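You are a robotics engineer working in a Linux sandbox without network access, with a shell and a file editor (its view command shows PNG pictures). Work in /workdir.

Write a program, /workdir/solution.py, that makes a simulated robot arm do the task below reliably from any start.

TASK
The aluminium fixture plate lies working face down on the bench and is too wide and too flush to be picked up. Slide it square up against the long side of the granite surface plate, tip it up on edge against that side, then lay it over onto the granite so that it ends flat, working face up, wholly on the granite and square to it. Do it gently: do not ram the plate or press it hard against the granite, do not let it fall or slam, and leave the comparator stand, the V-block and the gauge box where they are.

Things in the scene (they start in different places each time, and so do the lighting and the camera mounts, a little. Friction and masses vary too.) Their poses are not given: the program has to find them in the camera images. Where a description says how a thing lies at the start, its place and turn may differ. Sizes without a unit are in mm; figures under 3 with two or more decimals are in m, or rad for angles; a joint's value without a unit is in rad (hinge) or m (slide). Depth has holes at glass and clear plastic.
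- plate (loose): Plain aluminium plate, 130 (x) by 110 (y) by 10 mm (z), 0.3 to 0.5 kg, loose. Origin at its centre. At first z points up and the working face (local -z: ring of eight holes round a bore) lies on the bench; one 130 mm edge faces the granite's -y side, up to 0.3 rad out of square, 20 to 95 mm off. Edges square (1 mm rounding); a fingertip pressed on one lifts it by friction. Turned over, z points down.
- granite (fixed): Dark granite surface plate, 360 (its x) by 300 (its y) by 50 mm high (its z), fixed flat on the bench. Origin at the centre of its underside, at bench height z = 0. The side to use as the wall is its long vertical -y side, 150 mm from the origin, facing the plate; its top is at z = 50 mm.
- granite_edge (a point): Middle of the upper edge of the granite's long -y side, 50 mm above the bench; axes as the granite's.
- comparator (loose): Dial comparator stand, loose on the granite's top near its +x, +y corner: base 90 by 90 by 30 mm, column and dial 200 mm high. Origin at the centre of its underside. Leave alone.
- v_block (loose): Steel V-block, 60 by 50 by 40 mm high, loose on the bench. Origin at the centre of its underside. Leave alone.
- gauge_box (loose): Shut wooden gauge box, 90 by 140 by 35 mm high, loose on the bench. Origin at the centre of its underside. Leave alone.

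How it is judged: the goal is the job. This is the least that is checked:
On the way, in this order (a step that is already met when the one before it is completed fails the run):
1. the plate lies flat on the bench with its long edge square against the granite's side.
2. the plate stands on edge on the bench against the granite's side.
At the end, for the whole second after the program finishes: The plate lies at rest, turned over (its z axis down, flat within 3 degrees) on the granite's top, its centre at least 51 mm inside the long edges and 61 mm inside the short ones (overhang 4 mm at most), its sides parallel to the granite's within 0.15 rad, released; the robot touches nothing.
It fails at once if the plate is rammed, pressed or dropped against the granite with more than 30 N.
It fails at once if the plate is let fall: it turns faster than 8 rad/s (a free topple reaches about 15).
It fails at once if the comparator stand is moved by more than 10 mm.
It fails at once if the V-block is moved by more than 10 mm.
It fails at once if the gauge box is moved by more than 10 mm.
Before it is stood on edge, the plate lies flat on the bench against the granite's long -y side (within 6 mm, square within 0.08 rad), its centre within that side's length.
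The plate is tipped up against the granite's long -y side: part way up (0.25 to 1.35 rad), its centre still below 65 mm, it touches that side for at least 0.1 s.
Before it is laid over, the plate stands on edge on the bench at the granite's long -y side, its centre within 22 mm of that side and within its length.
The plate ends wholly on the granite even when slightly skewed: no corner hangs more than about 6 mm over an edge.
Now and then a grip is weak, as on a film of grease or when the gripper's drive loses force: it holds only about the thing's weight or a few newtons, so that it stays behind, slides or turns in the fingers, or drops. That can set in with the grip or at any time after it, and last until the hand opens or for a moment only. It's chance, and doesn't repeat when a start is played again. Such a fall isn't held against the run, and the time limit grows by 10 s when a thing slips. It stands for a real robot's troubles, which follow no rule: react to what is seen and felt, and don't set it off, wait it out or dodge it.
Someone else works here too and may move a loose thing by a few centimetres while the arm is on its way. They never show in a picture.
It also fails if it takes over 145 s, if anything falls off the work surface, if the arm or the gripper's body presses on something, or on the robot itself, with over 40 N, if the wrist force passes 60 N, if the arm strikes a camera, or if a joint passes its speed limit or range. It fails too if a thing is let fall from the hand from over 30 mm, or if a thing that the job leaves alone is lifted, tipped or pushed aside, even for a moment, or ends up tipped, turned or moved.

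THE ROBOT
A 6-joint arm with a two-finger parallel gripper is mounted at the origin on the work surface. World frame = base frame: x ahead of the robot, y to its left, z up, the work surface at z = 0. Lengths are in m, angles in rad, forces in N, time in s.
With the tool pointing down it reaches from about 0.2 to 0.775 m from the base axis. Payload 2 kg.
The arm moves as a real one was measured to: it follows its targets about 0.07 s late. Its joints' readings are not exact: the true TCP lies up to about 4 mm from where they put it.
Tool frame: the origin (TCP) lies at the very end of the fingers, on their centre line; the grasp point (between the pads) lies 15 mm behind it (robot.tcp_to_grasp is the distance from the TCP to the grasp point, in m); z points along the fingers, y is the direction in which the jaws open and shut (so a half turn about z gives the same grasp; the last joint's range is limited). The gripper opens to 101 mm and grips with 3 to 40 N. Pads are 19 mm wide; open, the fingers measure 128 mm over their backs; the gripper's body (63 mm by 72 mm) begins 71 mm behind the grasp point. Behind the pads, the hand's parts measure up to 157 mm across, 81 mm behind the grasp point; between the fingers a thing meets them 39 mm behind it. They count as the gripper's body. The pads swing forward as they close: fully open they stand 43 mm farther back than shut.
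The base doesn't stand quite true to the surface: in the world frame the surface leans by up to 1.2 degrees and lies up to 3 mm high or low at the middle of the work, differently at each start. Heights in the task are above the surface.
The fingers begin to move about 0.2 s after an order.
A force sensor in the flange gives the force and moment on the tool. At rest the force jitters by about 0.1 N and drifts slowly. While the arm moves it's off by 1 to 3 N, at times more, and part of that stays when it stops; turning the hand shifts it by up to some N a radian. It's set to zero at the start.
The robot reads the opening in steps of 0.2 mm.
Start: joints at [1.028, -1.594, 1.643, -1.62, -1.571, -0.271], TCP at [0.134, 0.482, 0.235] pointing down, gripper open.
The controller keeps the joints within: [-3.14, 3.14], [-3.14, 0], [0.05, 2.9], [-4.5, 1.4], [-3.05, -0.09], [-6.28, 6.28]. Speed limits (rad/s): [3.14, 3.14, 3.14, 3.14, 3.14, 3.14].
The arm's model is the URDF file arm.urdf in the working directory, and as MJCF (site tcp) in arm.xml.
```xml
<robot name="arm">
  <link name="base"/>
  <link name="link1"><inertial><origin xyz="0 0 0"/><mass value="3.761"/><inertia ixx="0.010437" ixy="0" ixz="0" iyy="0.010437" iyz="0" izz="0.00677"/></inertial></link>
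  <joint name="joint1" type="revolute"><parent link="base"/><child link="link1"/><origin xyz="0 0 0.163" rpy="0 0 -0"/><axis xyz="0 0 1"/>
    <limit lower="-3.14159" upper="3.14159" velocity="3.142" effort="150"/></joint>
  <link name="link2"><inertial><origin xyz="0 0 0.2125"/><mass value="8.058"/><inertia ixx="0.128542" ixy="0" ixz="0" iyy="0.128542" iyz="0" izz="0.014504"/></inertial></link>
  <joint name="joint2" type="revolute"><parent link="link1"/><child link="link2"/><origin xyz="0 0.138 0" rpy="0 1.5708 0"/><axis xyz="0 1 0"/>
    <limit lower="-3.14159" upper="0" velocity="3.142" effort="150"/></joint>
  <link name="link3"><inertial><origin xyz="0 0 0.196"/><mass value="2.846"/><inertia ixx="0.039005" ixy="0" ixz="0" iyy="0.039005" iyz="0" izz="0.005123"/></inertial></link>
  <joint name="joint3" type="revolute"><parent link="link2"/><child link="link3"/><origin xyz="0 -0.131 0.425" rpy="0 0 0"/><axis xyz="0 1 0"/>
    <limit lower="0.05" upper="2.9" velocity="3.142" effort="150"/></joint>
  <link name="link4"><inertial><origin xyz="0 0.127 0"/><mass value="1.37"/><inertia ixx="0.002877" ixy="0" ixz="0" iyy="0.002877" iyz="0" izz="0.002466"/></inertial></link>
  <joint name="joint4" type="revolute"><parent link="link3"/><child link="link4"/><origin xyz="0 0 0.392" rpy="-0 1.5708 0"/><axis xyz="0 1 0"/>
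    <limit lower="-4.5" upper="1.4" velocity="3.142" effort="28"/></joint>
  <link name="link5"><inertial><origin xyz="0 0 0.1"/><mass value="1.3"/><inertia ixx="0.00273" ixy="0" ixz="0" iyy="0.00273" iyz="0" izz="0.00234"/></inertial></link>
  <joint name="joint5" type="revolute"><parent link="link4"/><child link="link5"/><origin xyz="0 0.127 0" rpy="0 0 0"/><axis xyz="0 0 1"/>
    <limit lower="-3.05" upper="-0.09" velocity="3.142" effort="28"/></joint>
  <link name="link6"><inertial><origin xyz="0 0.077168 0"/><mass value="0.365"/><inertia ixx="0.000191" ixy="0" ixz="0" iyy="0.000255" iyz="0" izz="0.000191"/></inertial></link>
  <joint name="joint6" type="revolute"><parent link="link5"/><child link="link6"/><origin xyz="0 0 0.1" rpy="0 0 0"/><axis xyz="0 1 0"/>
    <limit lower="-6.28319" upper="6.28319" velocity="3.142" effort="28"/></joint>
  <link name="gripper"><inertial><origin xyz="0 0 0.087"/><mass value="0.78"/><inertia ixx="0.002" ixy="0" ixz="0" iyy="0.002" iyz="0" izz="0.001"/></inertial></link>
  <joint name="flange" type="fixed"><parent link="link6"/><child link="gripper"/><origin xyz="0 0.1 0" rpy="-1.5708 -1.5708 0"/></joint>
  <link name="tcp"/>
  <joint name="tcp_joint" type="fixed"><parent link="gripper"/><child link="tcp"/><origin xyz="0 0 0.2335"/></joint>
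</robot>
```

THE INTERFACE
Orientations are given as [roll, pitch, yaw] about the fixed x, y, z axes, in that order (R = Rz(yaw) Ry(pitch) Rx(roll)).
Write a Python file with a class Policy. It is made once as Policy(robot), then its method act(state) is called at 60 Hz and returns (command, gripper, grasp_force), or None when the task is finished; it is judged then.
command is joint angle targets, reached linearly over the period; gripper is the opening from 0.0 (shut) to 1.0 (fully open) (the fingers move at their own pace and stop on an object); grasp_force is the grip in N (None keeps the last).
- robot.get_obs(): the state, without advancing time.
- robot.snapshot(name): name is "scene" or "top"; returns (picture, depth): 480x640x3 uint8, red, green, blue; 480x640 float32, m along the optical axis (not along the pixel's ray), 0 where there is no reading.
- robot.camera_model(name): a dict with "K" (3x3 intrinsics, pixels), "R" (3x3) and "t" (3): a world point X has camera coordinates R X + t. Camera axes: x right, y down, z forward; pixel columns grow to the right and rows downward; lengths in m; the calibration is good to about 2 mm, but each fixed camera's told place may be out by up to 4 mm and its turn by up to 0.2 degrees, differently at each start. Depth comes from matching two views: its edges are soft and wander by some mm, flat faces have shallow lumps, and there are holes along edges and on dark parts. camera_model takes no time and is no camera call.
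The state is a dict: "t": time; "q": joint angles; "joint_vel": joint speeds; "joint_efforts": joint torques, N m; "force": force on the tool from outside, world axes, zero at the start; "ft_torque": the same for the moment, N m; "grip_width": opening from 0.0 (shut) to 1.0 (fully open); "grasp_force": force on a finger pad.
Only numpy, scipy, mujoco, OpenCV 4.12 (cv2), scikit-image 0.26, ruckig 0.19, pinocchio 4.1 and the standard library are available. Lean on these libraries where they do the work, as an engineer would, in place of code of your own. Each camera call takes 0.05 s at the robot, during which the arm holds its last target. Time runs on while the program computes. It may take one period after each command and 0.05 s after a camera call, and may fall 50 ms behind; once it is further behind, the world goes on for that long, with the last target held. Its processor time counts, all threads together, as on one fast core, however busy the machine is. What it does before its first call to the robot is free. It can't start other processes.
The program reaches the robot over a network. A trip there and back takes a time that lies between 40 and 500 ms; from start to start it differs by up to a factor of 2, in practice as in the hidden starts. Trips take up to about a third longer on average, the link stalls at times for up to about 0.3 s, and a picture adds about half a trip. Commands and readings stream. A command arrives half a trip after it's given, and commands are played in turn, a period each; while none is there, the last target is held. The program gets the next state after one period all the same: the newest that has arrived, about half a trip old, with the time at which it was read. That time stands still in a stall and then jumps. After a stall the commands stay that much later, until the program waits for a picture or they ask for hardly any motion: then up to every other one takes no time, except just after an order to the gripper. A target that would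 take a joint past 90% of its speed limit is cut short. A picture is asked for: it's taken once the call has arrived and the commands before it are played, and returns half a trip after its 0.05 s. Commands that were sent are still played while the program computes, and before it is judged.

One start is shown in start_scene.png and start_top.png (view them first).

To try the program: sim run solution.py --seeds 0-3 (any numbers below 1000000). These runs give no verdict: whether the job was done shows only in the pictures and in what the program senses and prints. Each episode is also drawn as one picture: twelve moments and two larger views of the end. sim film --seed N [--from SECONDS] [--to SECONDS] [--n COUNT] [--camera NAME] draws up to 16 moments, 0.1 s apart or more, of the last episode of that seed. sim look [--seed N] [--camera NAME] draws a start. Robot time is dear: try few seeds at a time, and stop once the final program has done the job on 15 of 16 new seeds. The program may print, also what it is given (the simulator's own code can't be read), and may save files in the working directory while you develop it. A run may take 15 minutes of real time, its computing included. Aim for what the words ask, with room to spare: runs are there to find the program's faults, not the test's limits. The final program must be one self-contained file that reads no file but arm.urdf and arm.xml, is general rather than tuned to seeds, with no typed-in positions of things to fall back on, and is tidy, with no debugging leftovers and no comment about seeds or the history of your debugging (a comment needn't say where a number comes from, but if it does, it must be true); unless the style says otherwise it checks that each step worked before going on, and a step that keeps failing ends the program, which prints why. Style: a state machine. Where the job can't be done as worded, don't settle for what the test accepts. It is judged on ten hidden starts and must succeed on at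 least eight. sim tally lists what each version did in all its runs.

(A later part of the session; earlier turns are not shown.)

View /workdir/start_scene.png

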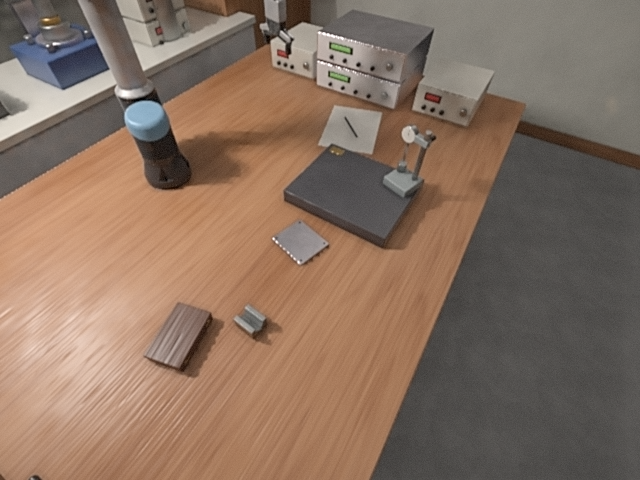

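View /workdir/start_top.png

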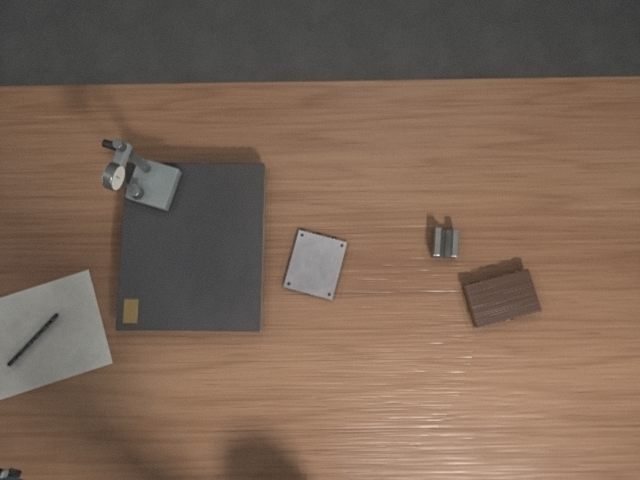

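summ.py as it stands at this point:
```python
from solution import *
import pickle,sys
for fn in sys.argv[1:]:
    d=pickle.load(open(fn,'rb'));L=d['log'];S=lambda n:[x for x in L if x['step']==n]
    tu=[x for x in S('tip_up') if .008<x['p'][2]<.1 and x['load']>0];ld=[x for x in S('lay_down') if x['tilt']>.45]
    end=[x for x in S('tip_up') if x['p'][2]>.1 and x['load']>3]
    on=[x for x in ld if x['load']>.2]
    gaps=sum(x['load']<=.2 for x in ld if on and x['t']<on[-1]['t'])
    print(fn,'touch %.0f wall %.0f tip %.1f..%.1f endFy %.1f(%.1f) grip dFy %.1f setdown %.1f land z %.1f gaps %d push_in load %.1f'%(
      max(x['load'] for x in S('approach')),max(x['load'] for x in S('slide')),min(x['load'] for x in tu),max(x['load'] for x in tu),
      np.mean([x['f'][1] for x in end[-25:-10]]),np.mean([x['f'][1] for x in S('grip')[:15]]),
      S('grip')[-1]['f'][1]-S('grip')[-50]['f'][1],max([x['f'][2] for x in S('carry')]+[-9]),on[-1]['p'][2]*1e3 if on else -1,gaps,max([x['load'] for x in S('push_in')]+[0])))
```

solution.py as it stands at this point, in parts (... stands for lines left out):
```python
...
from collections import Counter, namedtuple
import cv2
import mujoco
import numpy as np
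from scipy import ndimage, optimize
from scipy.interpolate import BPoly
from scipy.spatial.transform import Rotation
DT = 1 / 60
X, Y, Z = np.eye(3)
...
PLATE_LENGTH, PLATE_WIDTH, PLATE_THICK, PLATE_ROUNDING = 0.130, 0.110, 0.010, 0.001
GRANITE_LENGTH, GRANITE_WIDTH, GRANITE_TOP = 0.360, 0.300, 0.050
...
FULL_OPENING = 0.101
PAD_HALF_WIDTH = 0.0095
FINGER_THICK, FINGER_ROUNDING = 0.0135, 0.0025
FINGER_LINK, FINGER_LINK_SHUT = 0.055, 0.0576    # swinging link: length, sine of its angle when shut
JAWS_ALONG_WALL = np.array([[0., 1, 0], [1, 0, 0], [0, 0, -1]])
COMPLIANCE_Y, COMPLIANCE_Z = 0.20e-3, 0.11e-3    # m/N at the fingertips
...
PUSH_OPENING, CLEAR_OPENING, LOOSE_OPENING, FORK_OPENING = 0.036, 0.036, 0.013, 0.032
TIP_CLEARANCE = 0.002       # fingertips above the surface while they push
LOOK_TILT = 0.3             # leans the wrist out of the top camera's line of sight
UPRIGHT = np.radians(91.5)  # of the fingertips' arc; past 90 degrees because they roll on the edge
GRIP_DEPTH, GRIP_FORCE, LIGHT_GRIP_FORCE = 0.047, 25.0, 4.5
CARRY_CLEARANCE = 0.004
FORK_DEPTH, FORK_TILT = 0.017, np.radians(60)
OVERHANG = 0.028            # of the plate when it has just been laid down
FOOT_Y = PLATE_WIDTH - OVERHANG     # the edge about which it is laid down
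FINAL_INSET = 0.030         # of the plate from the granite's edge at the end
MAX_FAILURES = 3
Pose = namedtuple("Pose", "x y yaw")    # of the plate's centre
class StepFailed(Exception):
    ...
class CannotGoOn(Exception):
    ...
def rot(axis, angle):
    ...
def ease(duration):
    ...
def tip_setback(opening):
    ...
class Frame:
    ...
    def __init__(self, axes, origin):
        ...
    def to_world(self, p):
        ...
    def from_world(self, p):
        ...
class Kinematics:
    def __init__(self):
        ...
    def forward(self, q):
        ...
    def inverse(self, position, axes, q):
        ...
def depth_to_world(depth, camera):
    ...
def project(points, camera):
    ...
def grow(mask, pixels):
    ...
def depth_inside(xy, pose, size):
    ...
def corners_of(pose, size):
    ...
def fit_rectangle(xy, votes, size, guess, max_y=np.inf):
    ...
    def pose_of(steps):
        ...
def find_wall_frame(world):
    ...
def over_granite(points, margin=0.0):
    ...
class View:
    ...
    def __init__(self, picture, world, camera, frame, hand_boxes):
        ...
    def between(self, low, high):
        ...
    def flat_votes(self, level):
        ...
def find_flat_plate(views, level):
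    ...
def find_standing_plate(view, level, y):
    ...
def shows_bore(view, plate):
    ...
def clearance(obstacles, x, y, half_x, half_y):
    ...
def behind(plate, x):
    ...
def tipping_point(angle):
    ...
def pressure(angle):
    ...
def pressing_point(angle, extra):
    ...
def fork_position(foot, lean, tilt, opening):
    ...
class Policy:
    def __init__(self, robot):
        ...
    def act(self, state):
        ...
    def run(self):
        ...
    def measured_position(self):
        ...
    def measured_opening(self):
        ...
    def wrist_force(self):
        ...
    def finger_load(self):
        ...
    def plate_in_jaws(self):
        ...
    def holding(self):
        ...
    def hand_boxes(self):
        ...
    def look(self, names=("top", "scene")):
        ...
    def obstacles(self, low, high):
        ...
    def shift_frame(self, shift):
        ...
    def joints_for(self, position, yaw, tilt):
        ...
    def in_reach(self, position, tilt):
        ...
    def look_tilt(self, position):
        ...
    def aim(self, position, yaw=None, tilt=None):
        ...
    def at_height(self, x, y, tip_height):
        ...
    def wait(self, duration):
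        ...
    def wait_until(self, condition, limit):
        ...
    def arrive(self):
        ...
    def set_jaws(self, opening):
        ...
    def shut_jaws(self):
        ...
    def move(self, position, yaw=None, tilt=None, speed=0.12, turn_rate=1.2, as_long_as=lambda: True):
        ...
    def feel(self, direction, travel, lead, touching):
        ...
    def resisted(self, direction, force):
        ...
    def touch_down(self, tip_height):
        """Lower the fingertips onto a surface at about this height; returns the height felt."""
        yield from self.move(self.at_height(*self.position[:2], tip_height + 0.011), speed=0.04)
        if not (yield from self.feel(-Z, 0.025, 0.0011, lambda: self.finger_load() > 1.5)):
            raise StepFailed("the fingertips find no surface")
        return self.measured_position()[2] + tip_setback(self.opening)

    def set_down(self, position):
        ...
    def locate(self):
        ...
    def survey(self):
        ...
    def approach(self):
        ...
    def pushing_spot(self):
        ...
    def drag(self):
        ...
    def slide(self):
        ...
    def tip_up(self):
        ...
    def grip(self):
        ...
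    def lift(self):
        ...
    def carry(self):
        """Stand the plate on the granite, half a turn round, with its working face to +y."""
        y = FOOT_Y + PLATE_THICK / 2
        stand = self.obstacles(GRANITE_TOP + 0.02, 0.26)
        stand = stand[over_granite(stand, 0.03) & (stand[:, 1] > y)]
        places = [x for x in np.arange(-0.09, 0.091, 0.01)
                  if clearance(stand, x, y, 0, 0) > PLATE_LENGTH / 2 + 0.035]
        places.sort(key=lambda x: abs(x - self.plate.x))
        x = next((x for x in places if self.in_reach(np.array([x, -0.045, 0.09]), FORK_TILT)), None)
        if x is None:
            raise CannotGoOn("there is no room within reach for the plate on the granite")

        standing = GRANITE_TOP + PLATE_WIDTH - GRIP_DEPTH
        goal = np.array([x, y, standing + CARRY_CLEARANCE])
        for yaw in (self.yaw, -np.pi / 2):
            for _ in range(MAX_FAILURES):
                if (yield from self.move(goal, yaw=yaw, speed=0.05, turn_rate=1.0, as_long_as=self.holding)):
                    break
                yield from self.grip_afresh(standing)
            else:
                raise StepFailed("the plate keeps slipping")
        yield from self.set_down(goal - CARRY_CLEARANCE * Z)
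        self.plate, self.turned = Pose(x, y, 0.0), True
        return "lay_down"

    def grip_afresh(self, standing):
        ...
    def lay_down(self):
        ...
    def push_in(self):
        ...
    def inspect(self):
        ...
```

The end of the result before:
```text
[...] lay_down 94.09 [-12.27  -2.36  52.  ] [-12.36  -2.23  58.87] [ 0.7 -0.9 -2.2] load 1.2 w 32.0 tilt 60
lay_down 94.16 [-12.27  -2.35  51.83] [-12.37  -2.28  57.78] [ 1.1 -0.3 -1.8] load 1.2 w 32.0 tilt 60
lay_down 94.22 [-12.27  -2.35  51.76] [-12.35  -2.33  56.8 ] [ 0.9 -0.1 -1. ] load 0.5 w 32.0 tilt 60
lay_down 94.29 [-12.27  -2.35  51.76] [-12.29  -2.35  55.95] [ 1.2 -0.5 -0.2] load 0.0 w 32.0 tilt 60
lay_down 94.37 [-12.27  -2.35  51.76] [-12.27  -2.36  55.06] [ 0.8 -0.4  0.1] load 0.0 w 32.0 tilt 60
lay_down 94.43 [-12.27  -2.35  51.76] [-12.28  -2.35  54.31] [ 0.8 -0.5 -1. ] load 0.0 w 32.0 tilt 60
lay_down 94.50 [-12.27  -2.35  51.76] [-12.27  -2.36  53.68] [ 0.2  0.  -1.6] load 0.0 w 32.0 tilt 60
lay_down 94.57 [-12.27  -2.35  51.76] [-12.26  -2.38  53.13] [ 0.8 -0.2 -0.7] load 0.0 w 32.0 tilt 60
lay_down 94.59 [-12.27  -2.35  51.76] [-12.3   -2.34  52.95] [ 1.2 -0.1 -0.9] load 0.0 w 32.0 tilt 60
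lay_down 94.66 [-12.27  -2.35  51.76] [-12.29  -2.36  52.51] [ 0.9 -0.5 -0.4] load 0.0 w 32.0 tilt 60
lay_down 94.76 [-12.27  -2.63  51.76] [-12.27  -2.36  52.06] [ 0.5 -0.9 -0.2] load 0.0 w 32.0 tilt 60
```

```bash
cd /workdir; awk 'length>120' solution.py; python -m pyflakes solution.py 2>/dev/null; sim run solution.py --seeds 100-103
```

```text
seed 100: ran (73.33 s, 0.74 s of it while the program computed)
  peaks (forces smoothed over 0.04 s; joint_speed as a share of its limit): {'wrist_N': 15.89, 'joint_speed': 0.59}
  printed:
    70.7 s: done, the plate lies face up on the granite
seed 101: ran (75.1 s, 0.72 s of it while the program computed)
  peaks (forces smoothed over 0.04 s; joint_speed as a share of its limit): {'wrist_N': 23.09, 'joint_speed': 0.59}
  printed:
    72.1 s: done, the plate lies face up on the granite
seed 102: ran (74.39 s, 0.72 s of it while the program computed)
  peaks (forces smoothed over 0.04 s; joint_speed as a share of its limit): {'wrist_N': 33.18, 'joint_speed': 0.58}
  printed:
    71.7 s: done, the plate lies face up on the granite
seed 103: ran (80.84 s, 0.76 s of it while the program computed)
  peaks (forces smoothed over 0.04 s; joint_speed as a share of its limit): {'wrist_N': 16.08, 'joint_speed': 0.59}
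  printed:
    77.5 s: done, the plate lies face up on the granite
seed 100 drawn, picture: /workdir/pics/film_31_100.png
seed 101 drawn, picture: /workdir/pics/film_31_101.png
seed 102 drawn, picture: /workdir/pics/film_31_102.png
seed 103 drawn, picture: /workdir/pics/film_31_103.png
4 run
```

```bash
cd /workdir; cat solution.py devtail.py > dev.py; sim run dev.py --seeds 102 | tee out.txt; f=$(grep -o 'data/run_[0-9]*.pkl' out.txt); python summ.py $f; python - $f <<'E'
import pickle,sys,numpy as np
L=pickle.load(open(sys.argv[1],'rb'))['log'];x=max(L,key=lambda x:np.linalg.norm(x['f']));print(x['step'],x['t'],x['f'],x['load'])
E
cat > ends.py <<'E'
import cv2,sys,numpy as np,glob
T=[]
for s in sys.argv[1:]:
    f=sorted(glob.glob(f'pics/film_*_{s}.png'),key=lambda n:int(n.split('_')[1]))[0];im=cv2.imread(f)[675:1125,:600].copy();cv2.putText(im,s,(10,440),0,1,(0,255,255),2);T.append(im)
cv2.imwrite('a.png',np.vstack([np.hstack(T[i:i+2]) for i in range(0,len(T),2)]))
E
python ends.py 100 101 102 103
```

View /workdir/a.png

```text
seed 102: ran (74.61 s, 0.8 s of it while the program computed)
  peaks (forces smoothed over 0.04 s; joint_speed as a share of its limit): {'wrist_N': 29.55, 'joint_speed': 0.59}
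  printed:
       flat 0 [  -1.73  -122.403    0.02 ]
    0.0 locate
    4.1 approach
       flat 0 [  -2.631 -125.113    0.043]
       shift [-0.   -0.   -2.72]
    14.6 slide
       flat 0 [ -1.711 -55.627   0.01 ]
       shift [-0.   -1.68 -0.  ]
    20.8 tip_up
    37.7 grip
       standing 0 [ 1.2 -5.1]
    41.9 lift
    46.0 carry
    52.3 lay_down
       standing 0.05 [ 1.9 87. ]
    64.1 push_in
       flat 0.05 [ 3.098 32.251 -0.011]
    70.9 inspect
       flat 0.05 [ 3.009 84.927  0.009]
    71.8 s: done, the plate lies face up on the granite
    71.8 done
    data/run_39243.pkl origin [0.439 0.105 0.002]
seed 102 drawn, picture: /workdir/pics/film_32_102.png
1 run
data/run_39243.pkl touch 29 wall 18 tip 8.1..12.0 endFy -3.2(-0.2) grip dFy -0.9 setdown 9.2 land z 56.7 gaps 0 push_in load 1.4
approach 14.4083 [-12.39706095   5.79432674  29.03613967] 28.80560756282648
```

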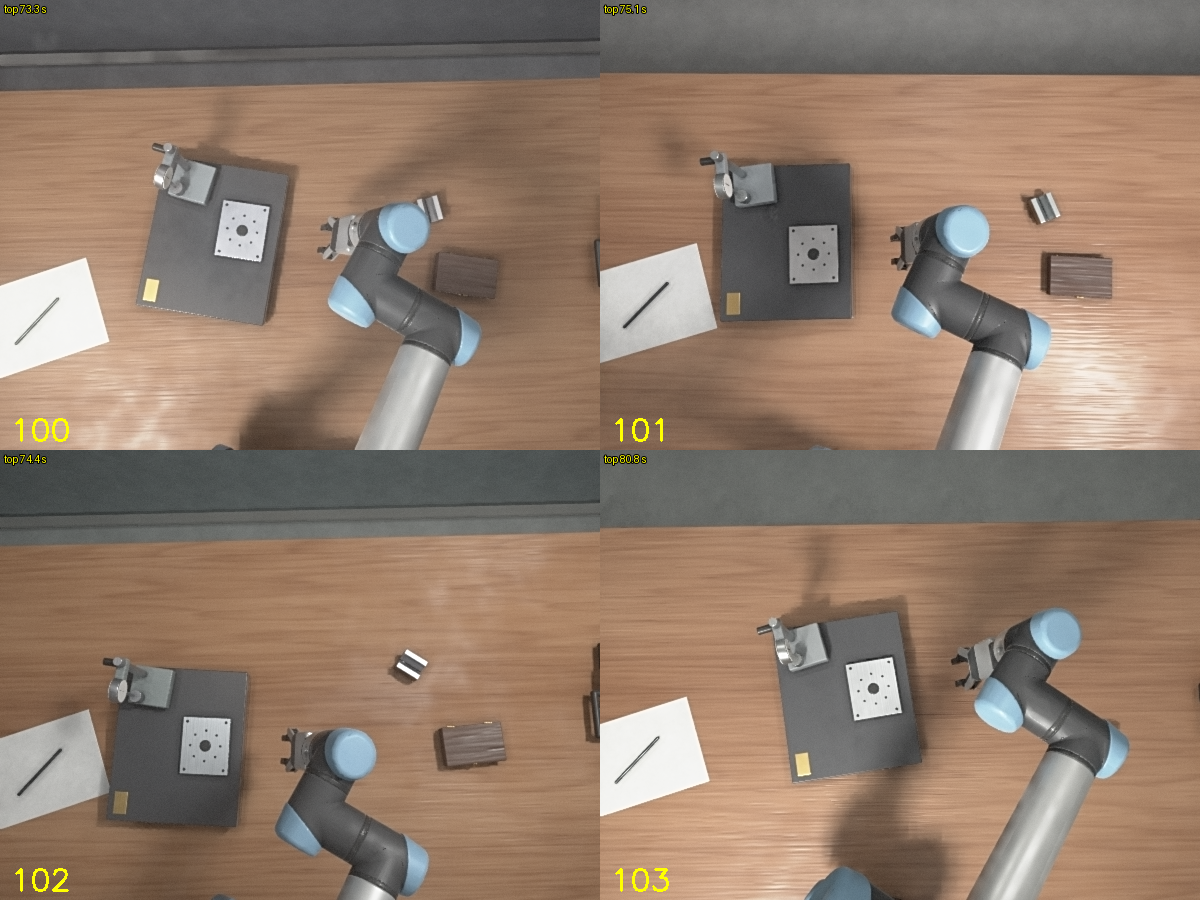

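```bash
cd /workdir; python - <<'E'
s=open('solution.py').read()
def rep(a,b):
    global s
    assert s.count(a)==1,a
    s=s.replace(a,b)
rep('''                  if clearance(stand, x, y, 0, 0) > PLATE_LENGTH / 2 + 0.035]
''','''                  if clearance(stand, x, y, 0, 0) > PLATE_LENGTH / 2 + 0.035     # to turn
                  and clearance(stand, x, FINAL_INSET, PLATE_LENGTH / 2, PLATE_WIDTH) > 0.040]    # to lie
''')
rep('''        if not (yield from self.feel(-Z, 0.025, 0.0011, lambda''','''        lead = 0.002 * np.linalg.norm(self.frame.to_world(self.position)[:2])    # stiffer near the base
        if not (yield from self.feel(-Z, 0.025, lead, lambda''')
open('solution.py','w').write(s)
E
sim run solution.py --seeds 200-203; sim run solution.py --seeds 204-207; python ends.py 200 201 202 203 204 205 206 207
```

View /workdir/a.png

```text
seed 200: ran (87.13 s, 0.92 s of it while the program computed)
  peaks (forces smoothed over 0.04 s; joint_speed as a share of its limit): {'wrist_N': 17.32, 'joint_speed': 0.59}
  printed:
    84.5 s: done, the plate lies face up on the granite
seed 201: ran (82.07 s, 0.72 s of it while the program computed)
  peaks (forces smoothed over 0.04 s; joint_speed as a share of its limit): {'wrist_N': 18.05, 'joint_speed': 0.59}
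  printed:
    78.5 s: done, the plate lies face up on the granite
seed 202: ran (80.56 s, 0.72 s of it while the program computed)
  peaks (forces smoothed over 0.04 s; joint_speed as a share of its limit): {'wrist_N': 18.29, 'joint_speed': 0.59}
  printed:
    77.3 s: done, the plate lies face up on the granite
seed 203: ran (83.83 s, 0.92 s of it while the program computed)
  peaks (forces smoothed over 0.04 s; joint_speed as a share of its limit): {'wrist_N': 17.24, 'joint_speed': 0.59}
  printed:
    81.1 s: done, the plate lies face up on the granite
seed 200 drawn, picture: /workdir/pics/film_36_200.png
seed 201 drawn, picture: /workdir/pics/film_36_201.png
seed 202 drawn, picture: /workdir/pics/film_36_202.png
seed 203 drawn, picture: /workdir/pics/film_36_203.png
4 run
seed 204: ran (83.02 s, 0.74 s of it while the program computed)
  peaks (forces smoothed over 0.04 s; joint_speed as a share of its limit): {'wrist_N': 19.32, 'joint_speed': 0.59}
  printed:
    79.5 s: done, the plate lies face up on the granite
seed 205: ran (85.48 s, 0.72 s of it while the program computed)
  peaks (forces smoothed over 0.04 s; joint_speed as a share of its limit): {'wrist_N': 20.95, 'joint_speed': 0.59}
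  printed:
    82.0 s: done, the plate lies face up on the granite
seed 206: ran (79.29 s, 0.76 s of it while the program computed)
  peaks (forces smoothed over 0.04 s; joint_speed as a share of its limit): {'wrist_N': 18.59, 'joint_speed': 0.59}
  printed:
    76.3 s: done, the plate lies face up on the granite
seed 207: ran (80.63 s, 0.72 s of it while the program computed)
  peaks (forces smoothed over 0.04 s; joint_speed as a share of its limit): {'wrist_N': 15.82, 'joint_speed': 0.59}
  printed:
    77.4 s: done, the plate lies face up on the granite
seed 204 drawn, picture: /workdir/pics/film_40_204.png
seed 205 drawn, picture: /workdir/pics/film_40_205.png
seed 206 drawn, picture: /workdir/pics/film_40_206.png
seed 207 drawn, picture: /workdir/pics/film_40_207.png
4 run
```

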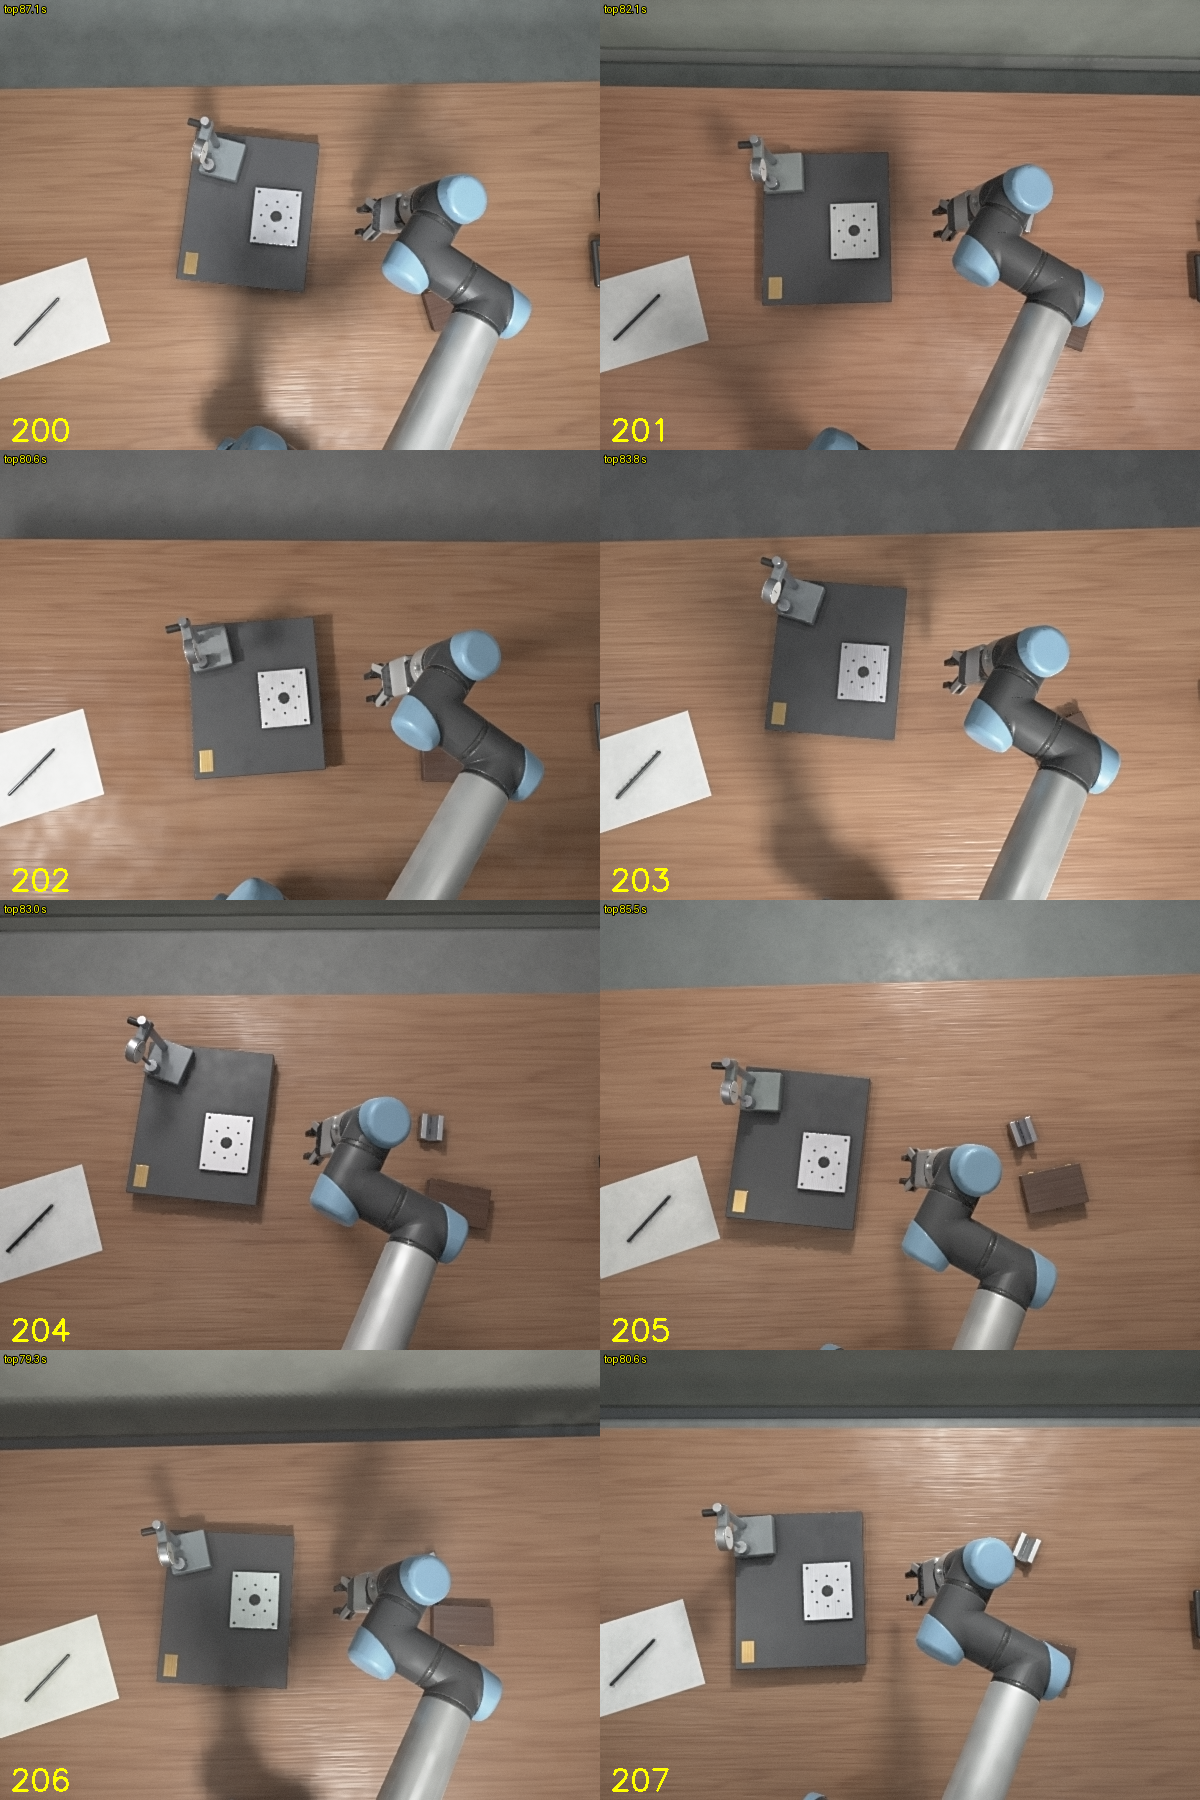

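```bash
cd /workdir; sim film --seed 200 --from 0 --to 22 --n 16; sim film --seed 203 --from 0 --to 22 --n 16; python - <<'E'
import cv2,glob,numpy as np
o=[]
for s in(200,203):
    im=cv2.imread(sorted(glob.glob(f'pics/part_*_{s}.png'))[-1]);T=[cv2.resize(im[r*225+70:r*225+180,c*300+60:c*300+200],None,fx=2.5,fy=2.5,interpolation=cv2.INTER_CUBIC) for r in range(4) for c in range(4)]
    T=[T[i] for i in(0,2,3,4,5,8,11,15)];o+=[np.hstack(T[:4]),np.hstack(T[4:])]
cv2.imwrite('b.png',np.vstack(o))
E
sim run solution.py --seeds 208-211; sim run solution.py --seeds 212-215; python ends.py 208 209 210 211 212 213 214 215
```

View /workdir/b.png

View /workdir/a.png

```text
picture: /workdir/pics/part_3_200.png
picture: /workdir/pics/part_4_203.png
seed 208: ran (75.45 s, 0.72 s of it while the program computed)
  peaks (forces smoothed over 0.04 s; joint_speed as a share of its limit): {'wrist_N': 13.75, 'joint_speed': 0.59}
  printed:
    72.7 s: done, the plate lies face up on the granite
seed 209: ran (80.88 s, 0.72 s of it while the program computed)
  peaks (forces smoothed over 0.04 s; joint_speed as a share of its limit): {'wrist_N': 22.78, 'joint_speed': 0.59}
  printed:
    77.6 s: done, the plate lies face up on the granite
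seed 210: ran (80.19 s, 0.72 s of it while the program computed)
  peaks (forces smoothed over 0.04 s; joint_speed as a share of its limit): {'wrist_N': 20.4, 'joint_speed': 0.59}
  printed:
    76.8 s: done, the plate lies face up on the granite
seed 211: ran (73.88 s, 0.71 s of it while the program computed)
  peaks (forces smoothed over 0.04 s; joint_speed as a share of its limit): {'wrist_N': 20.1, 'joint_speed': 0.59}
  printed:
    71.0 s: done, the plate lies face up on the granite
seed 208 drawn, picture: /workdir/pics/film_44_208.png
seed 209 drawn, picture: /workdir/pics/film_44_209.png
seed 210 drawn, picture: /workdir/pics/film_44_210.png
seed 211 drawn, picture: /workdir/pics/film_44_211.png
4 run
seed 212: ran (74.35 s, 0.7 s of it while the program computed)
  peaks (forces smoothed over 0.04 s; joint_speed as a share of its limit): {'wrist_N': 20.25, 'joint_speed': 0.59}
  printed:
    71.5 s: done, the plate lies face up on the granite
seed 213: ran (71.68 s, 0.71 s of it while the program computed)
  peaks (forces smoothed over 0.04 s; joint_speed as a share of its limit): {'wrist_N': 15.62, 'joint_speed': 0.59}
  printed:
    69.0 s: done, the plate lies face up on the granite
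seed 214: ran (101.6 s, 1.07 s of it while the program computed)
  peaks (forces smoothed over 0.04 s; joint_speed as a share of its limit): {'wrist_N': 16.85, 'joint_speed': 0.59}
  printed:
    57.0 s: grip failed: the jaws have no proper hold on the plate
    98.4 s: done, the plate lies face up on the granite
seed 215: ran (80.57 s, 0.72 s of it while the program computed)
  peaks (forces smoothed over 0.04 s; joint_speed as a share of its limit): {'wrist_N': 17.39, 'joint_speed': 0.59}
  printed:
    77.2 s: done, the plate lies face up on the granite
seed 212 drawn, picture: /workdir/pics/film_48_212.png
seed 213 drawn, picture: /workdir/pics/film_48_213.png
seed 214 drawn, picture: /workdir/pics/film_48_214.png
seed 215 drawn, picture: /workdir/pics/film_48_215.png
4 run
```

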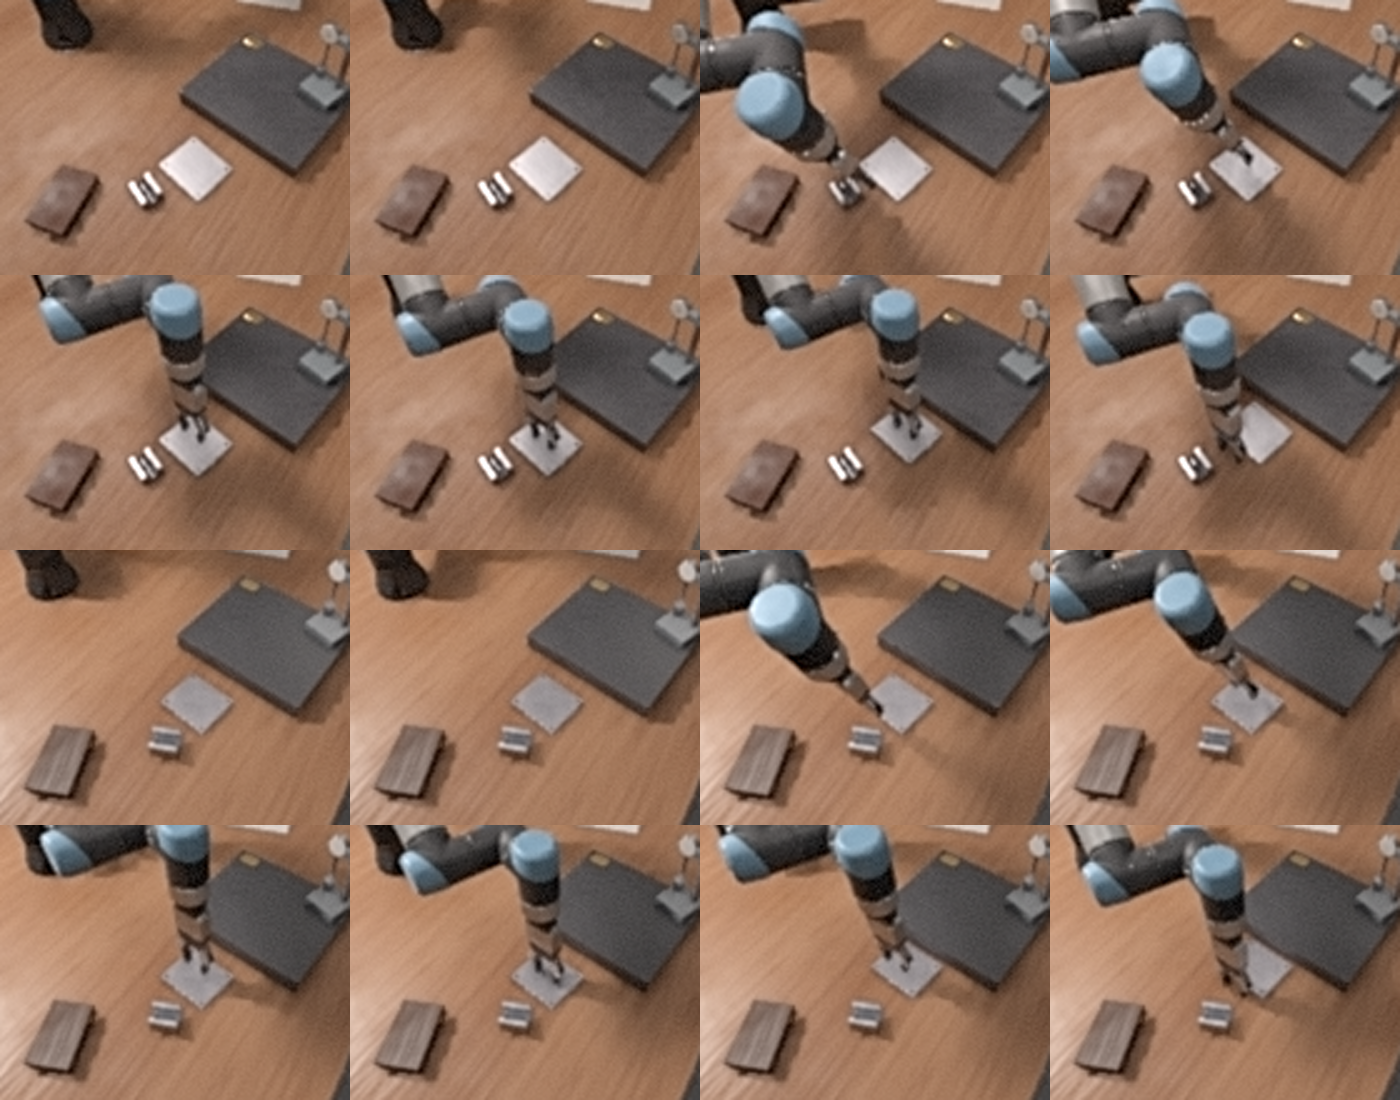

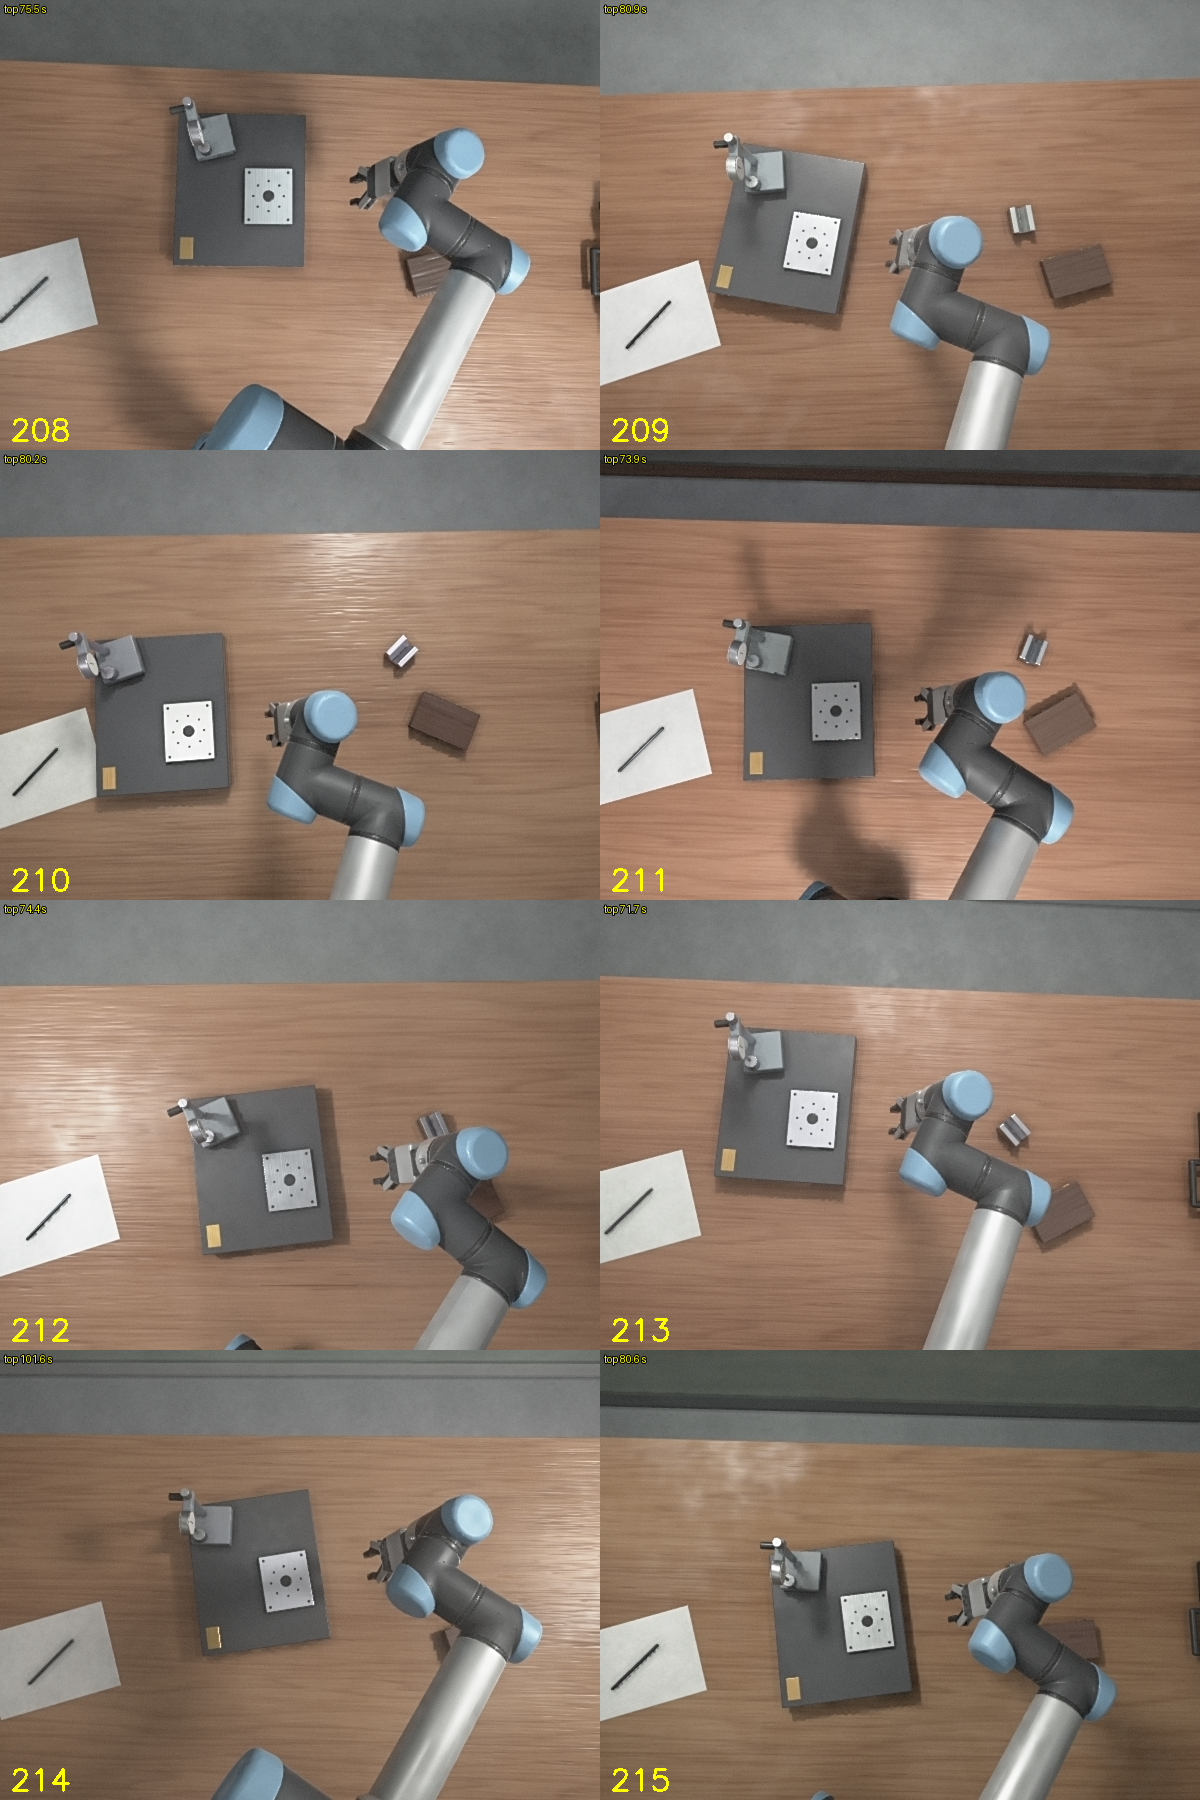

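```bash
cd /workdir; python - <<'E'
import cv2,glob,numpy as np
T=[]
for s in range(200,216):
    im=cv2.imread(glob.glob(f'pics/film_*_{s}.png')[0]);a=im[:225,:300];b=im[450:675,900:1200]
    g=lambda x:cv2.cvtColor(x,cv2.COLOR_BGR2GRAY)[50:200,50:230]
    t=cv2.resize(np.dstack([g(b),g(b),g(a)]),None,fx=2.4,fy=2.4,interpolation=cv2.INTER_CUBIC);cv2.putText(t,str(s),(5,350),0,.8,(0,255,255),2);T.append(t)
cv2.imwrite('a.png',np.vstack([np.hstack(T[i:i+4]) for i in range(0,16,4)]))
E
sim tally | tail -25; grep -n -i "seed\|debug\|pickle" solution.py; awk 'length>120' solution.py; mkdir -p dev_files; mv $(ls *.py | grep -v '^solution.py$') out.txt data dev_files/; ls
```

View /workdir/a.png

```text
versions 1-5: 10 runs
version 6, dev.py: 4 runs, on seeds 10-13; peak wrist force 26 N, highest fall 0 mm, largest shift of a thing to be left alone 0 mm
version 7, dev.py: 4 runs, on seeds 13-16; peak wrist force 28 N, highest fall 0 mm, largest shift of a thing to be left alone 0 mm
version 8, d1.py: 1 runs, on seeds 17; peak wrist force 24 N, highest fall 37 mm, largest shift of a thing to be left alone 0 mm
version 9, d2.py: 1 runs, on seeds 18; peak wrist force 0 N, highest fall 0 mm, largest shift of a thing to be left alone 0 mm
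version 10, d2.py: 1 runs, on seeds 18; peak wrist force 15 N, highest fall 0 mm, largest shift of a thing to be left alone 0 mm
version 11, d2.py: 1 runs, on seeds 18; peak wrist force 18 N, highest fall 0 mm, largest shift of a thing to be left alone 0 mm
version 12, d1.py: 1 runs, on seeds 19; peak wrist force 61 N, highest fall 16 mm, largest shift of a thing to be left alone 0 mm
version 13, dev.py: 3 runs, on seeds 20-22; peak wrist force 32 N, highest fall 14 mm, largest shift of a thing to be left alone 0 mm
version 14, d1.py: 1 runs, on seeds 19; peak wrist force 23 N, highest fall 20 mm, largest shift of a thing to be left alone 0 mm
version 15, solution.py: 4 runs, on seeds 100-103; peak wrist force 33 N, highest fall 0 mm, largest shift of a thing to be left alone 0 mm
version 16, dev.py: 1 runs, on seeds 102; peak wrist force 30 N, highest fall 0 mm, largest shift of a thing to be left alone 0 mm
version 17, solution.py as it stands: 16 runs, on seeds 200-215; peak wrist force 23 N, highest fall 0 mm, largest shift of a thing to be left alone 0 mm
a.png
arm.urdf
arm.xml
b.png
dev_files
pics
solution.py
start_scene.png
start_top.png
```

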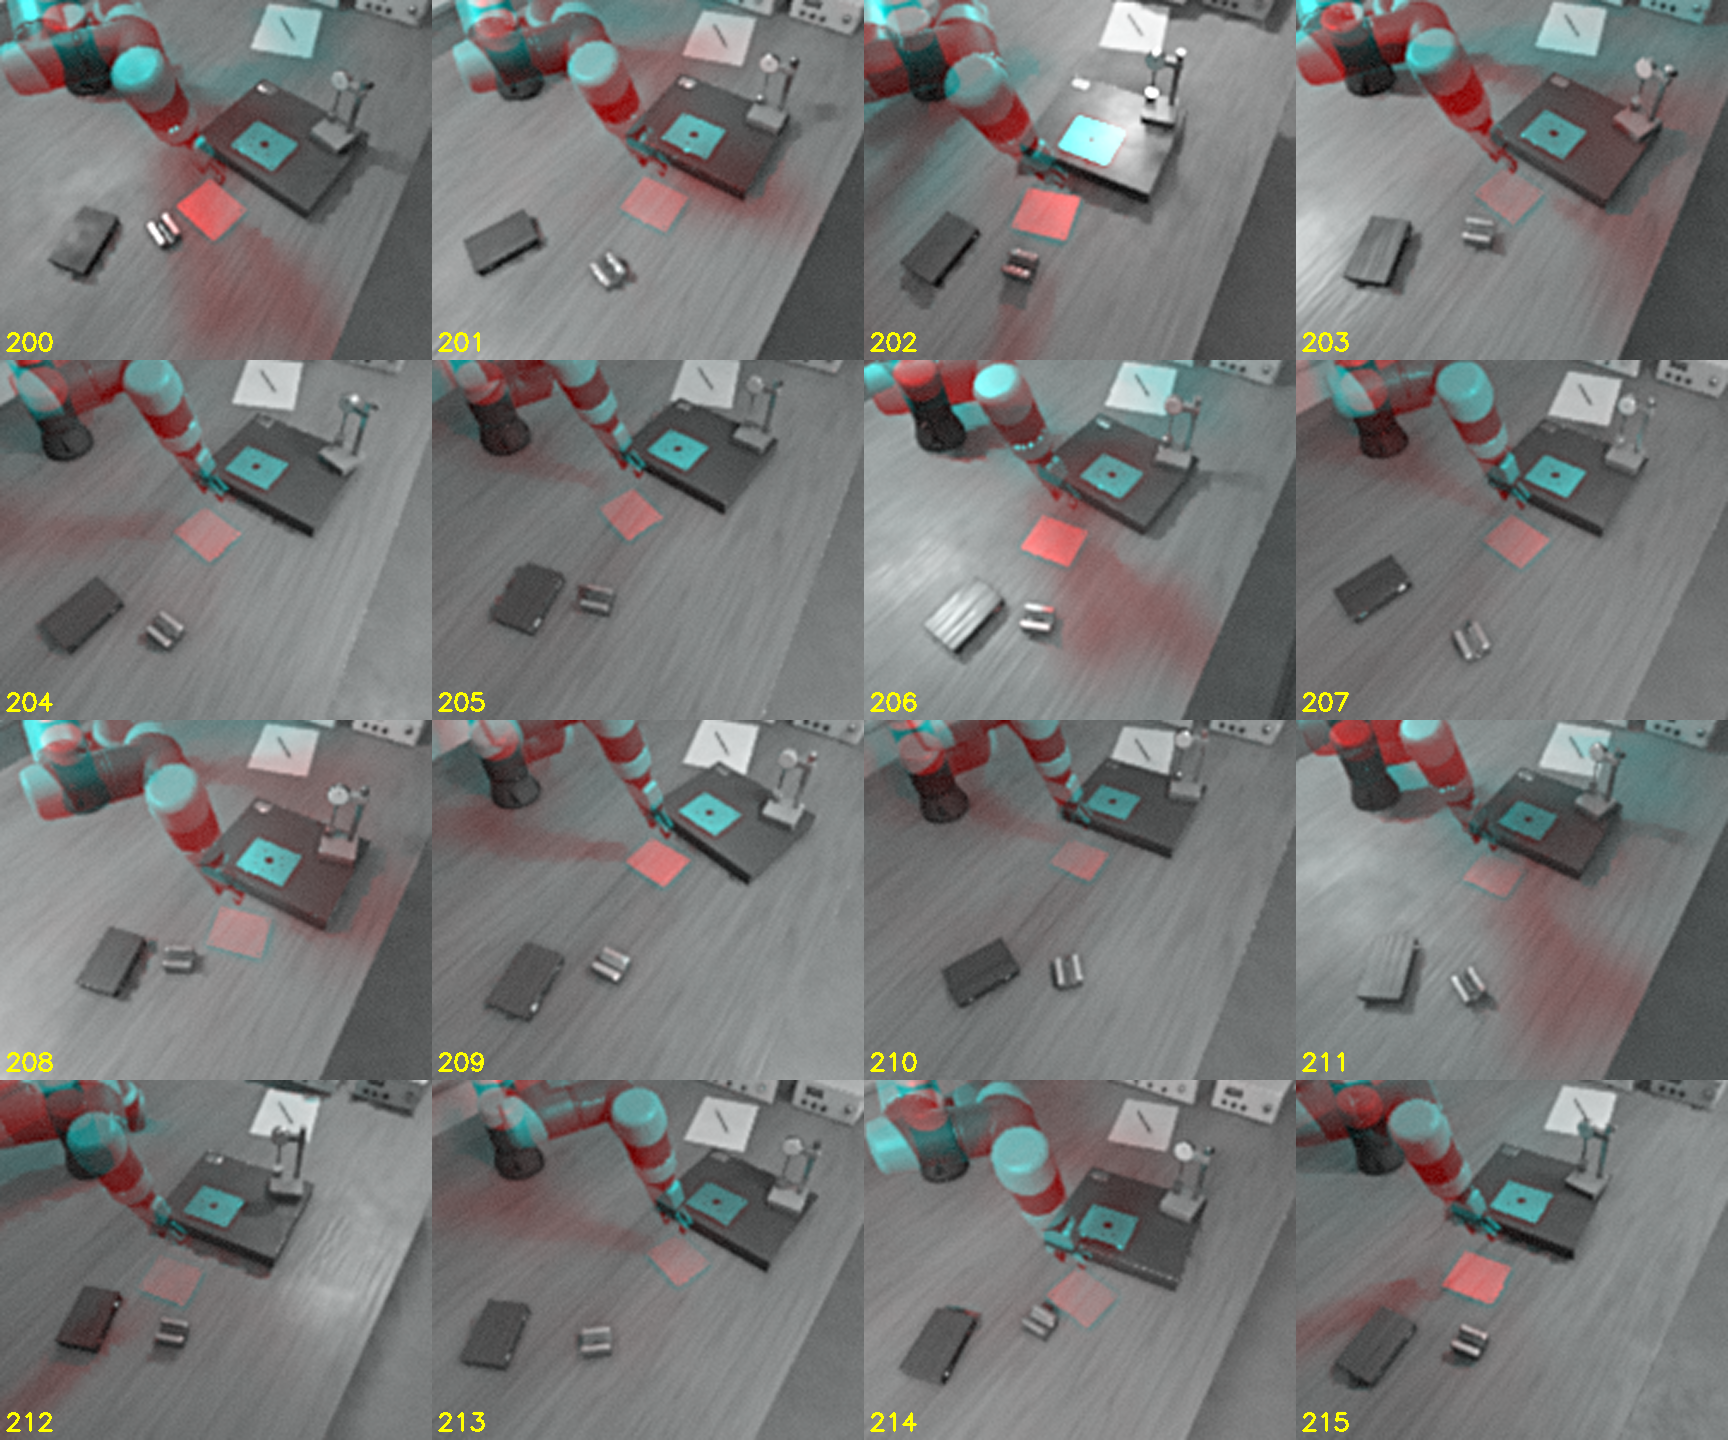

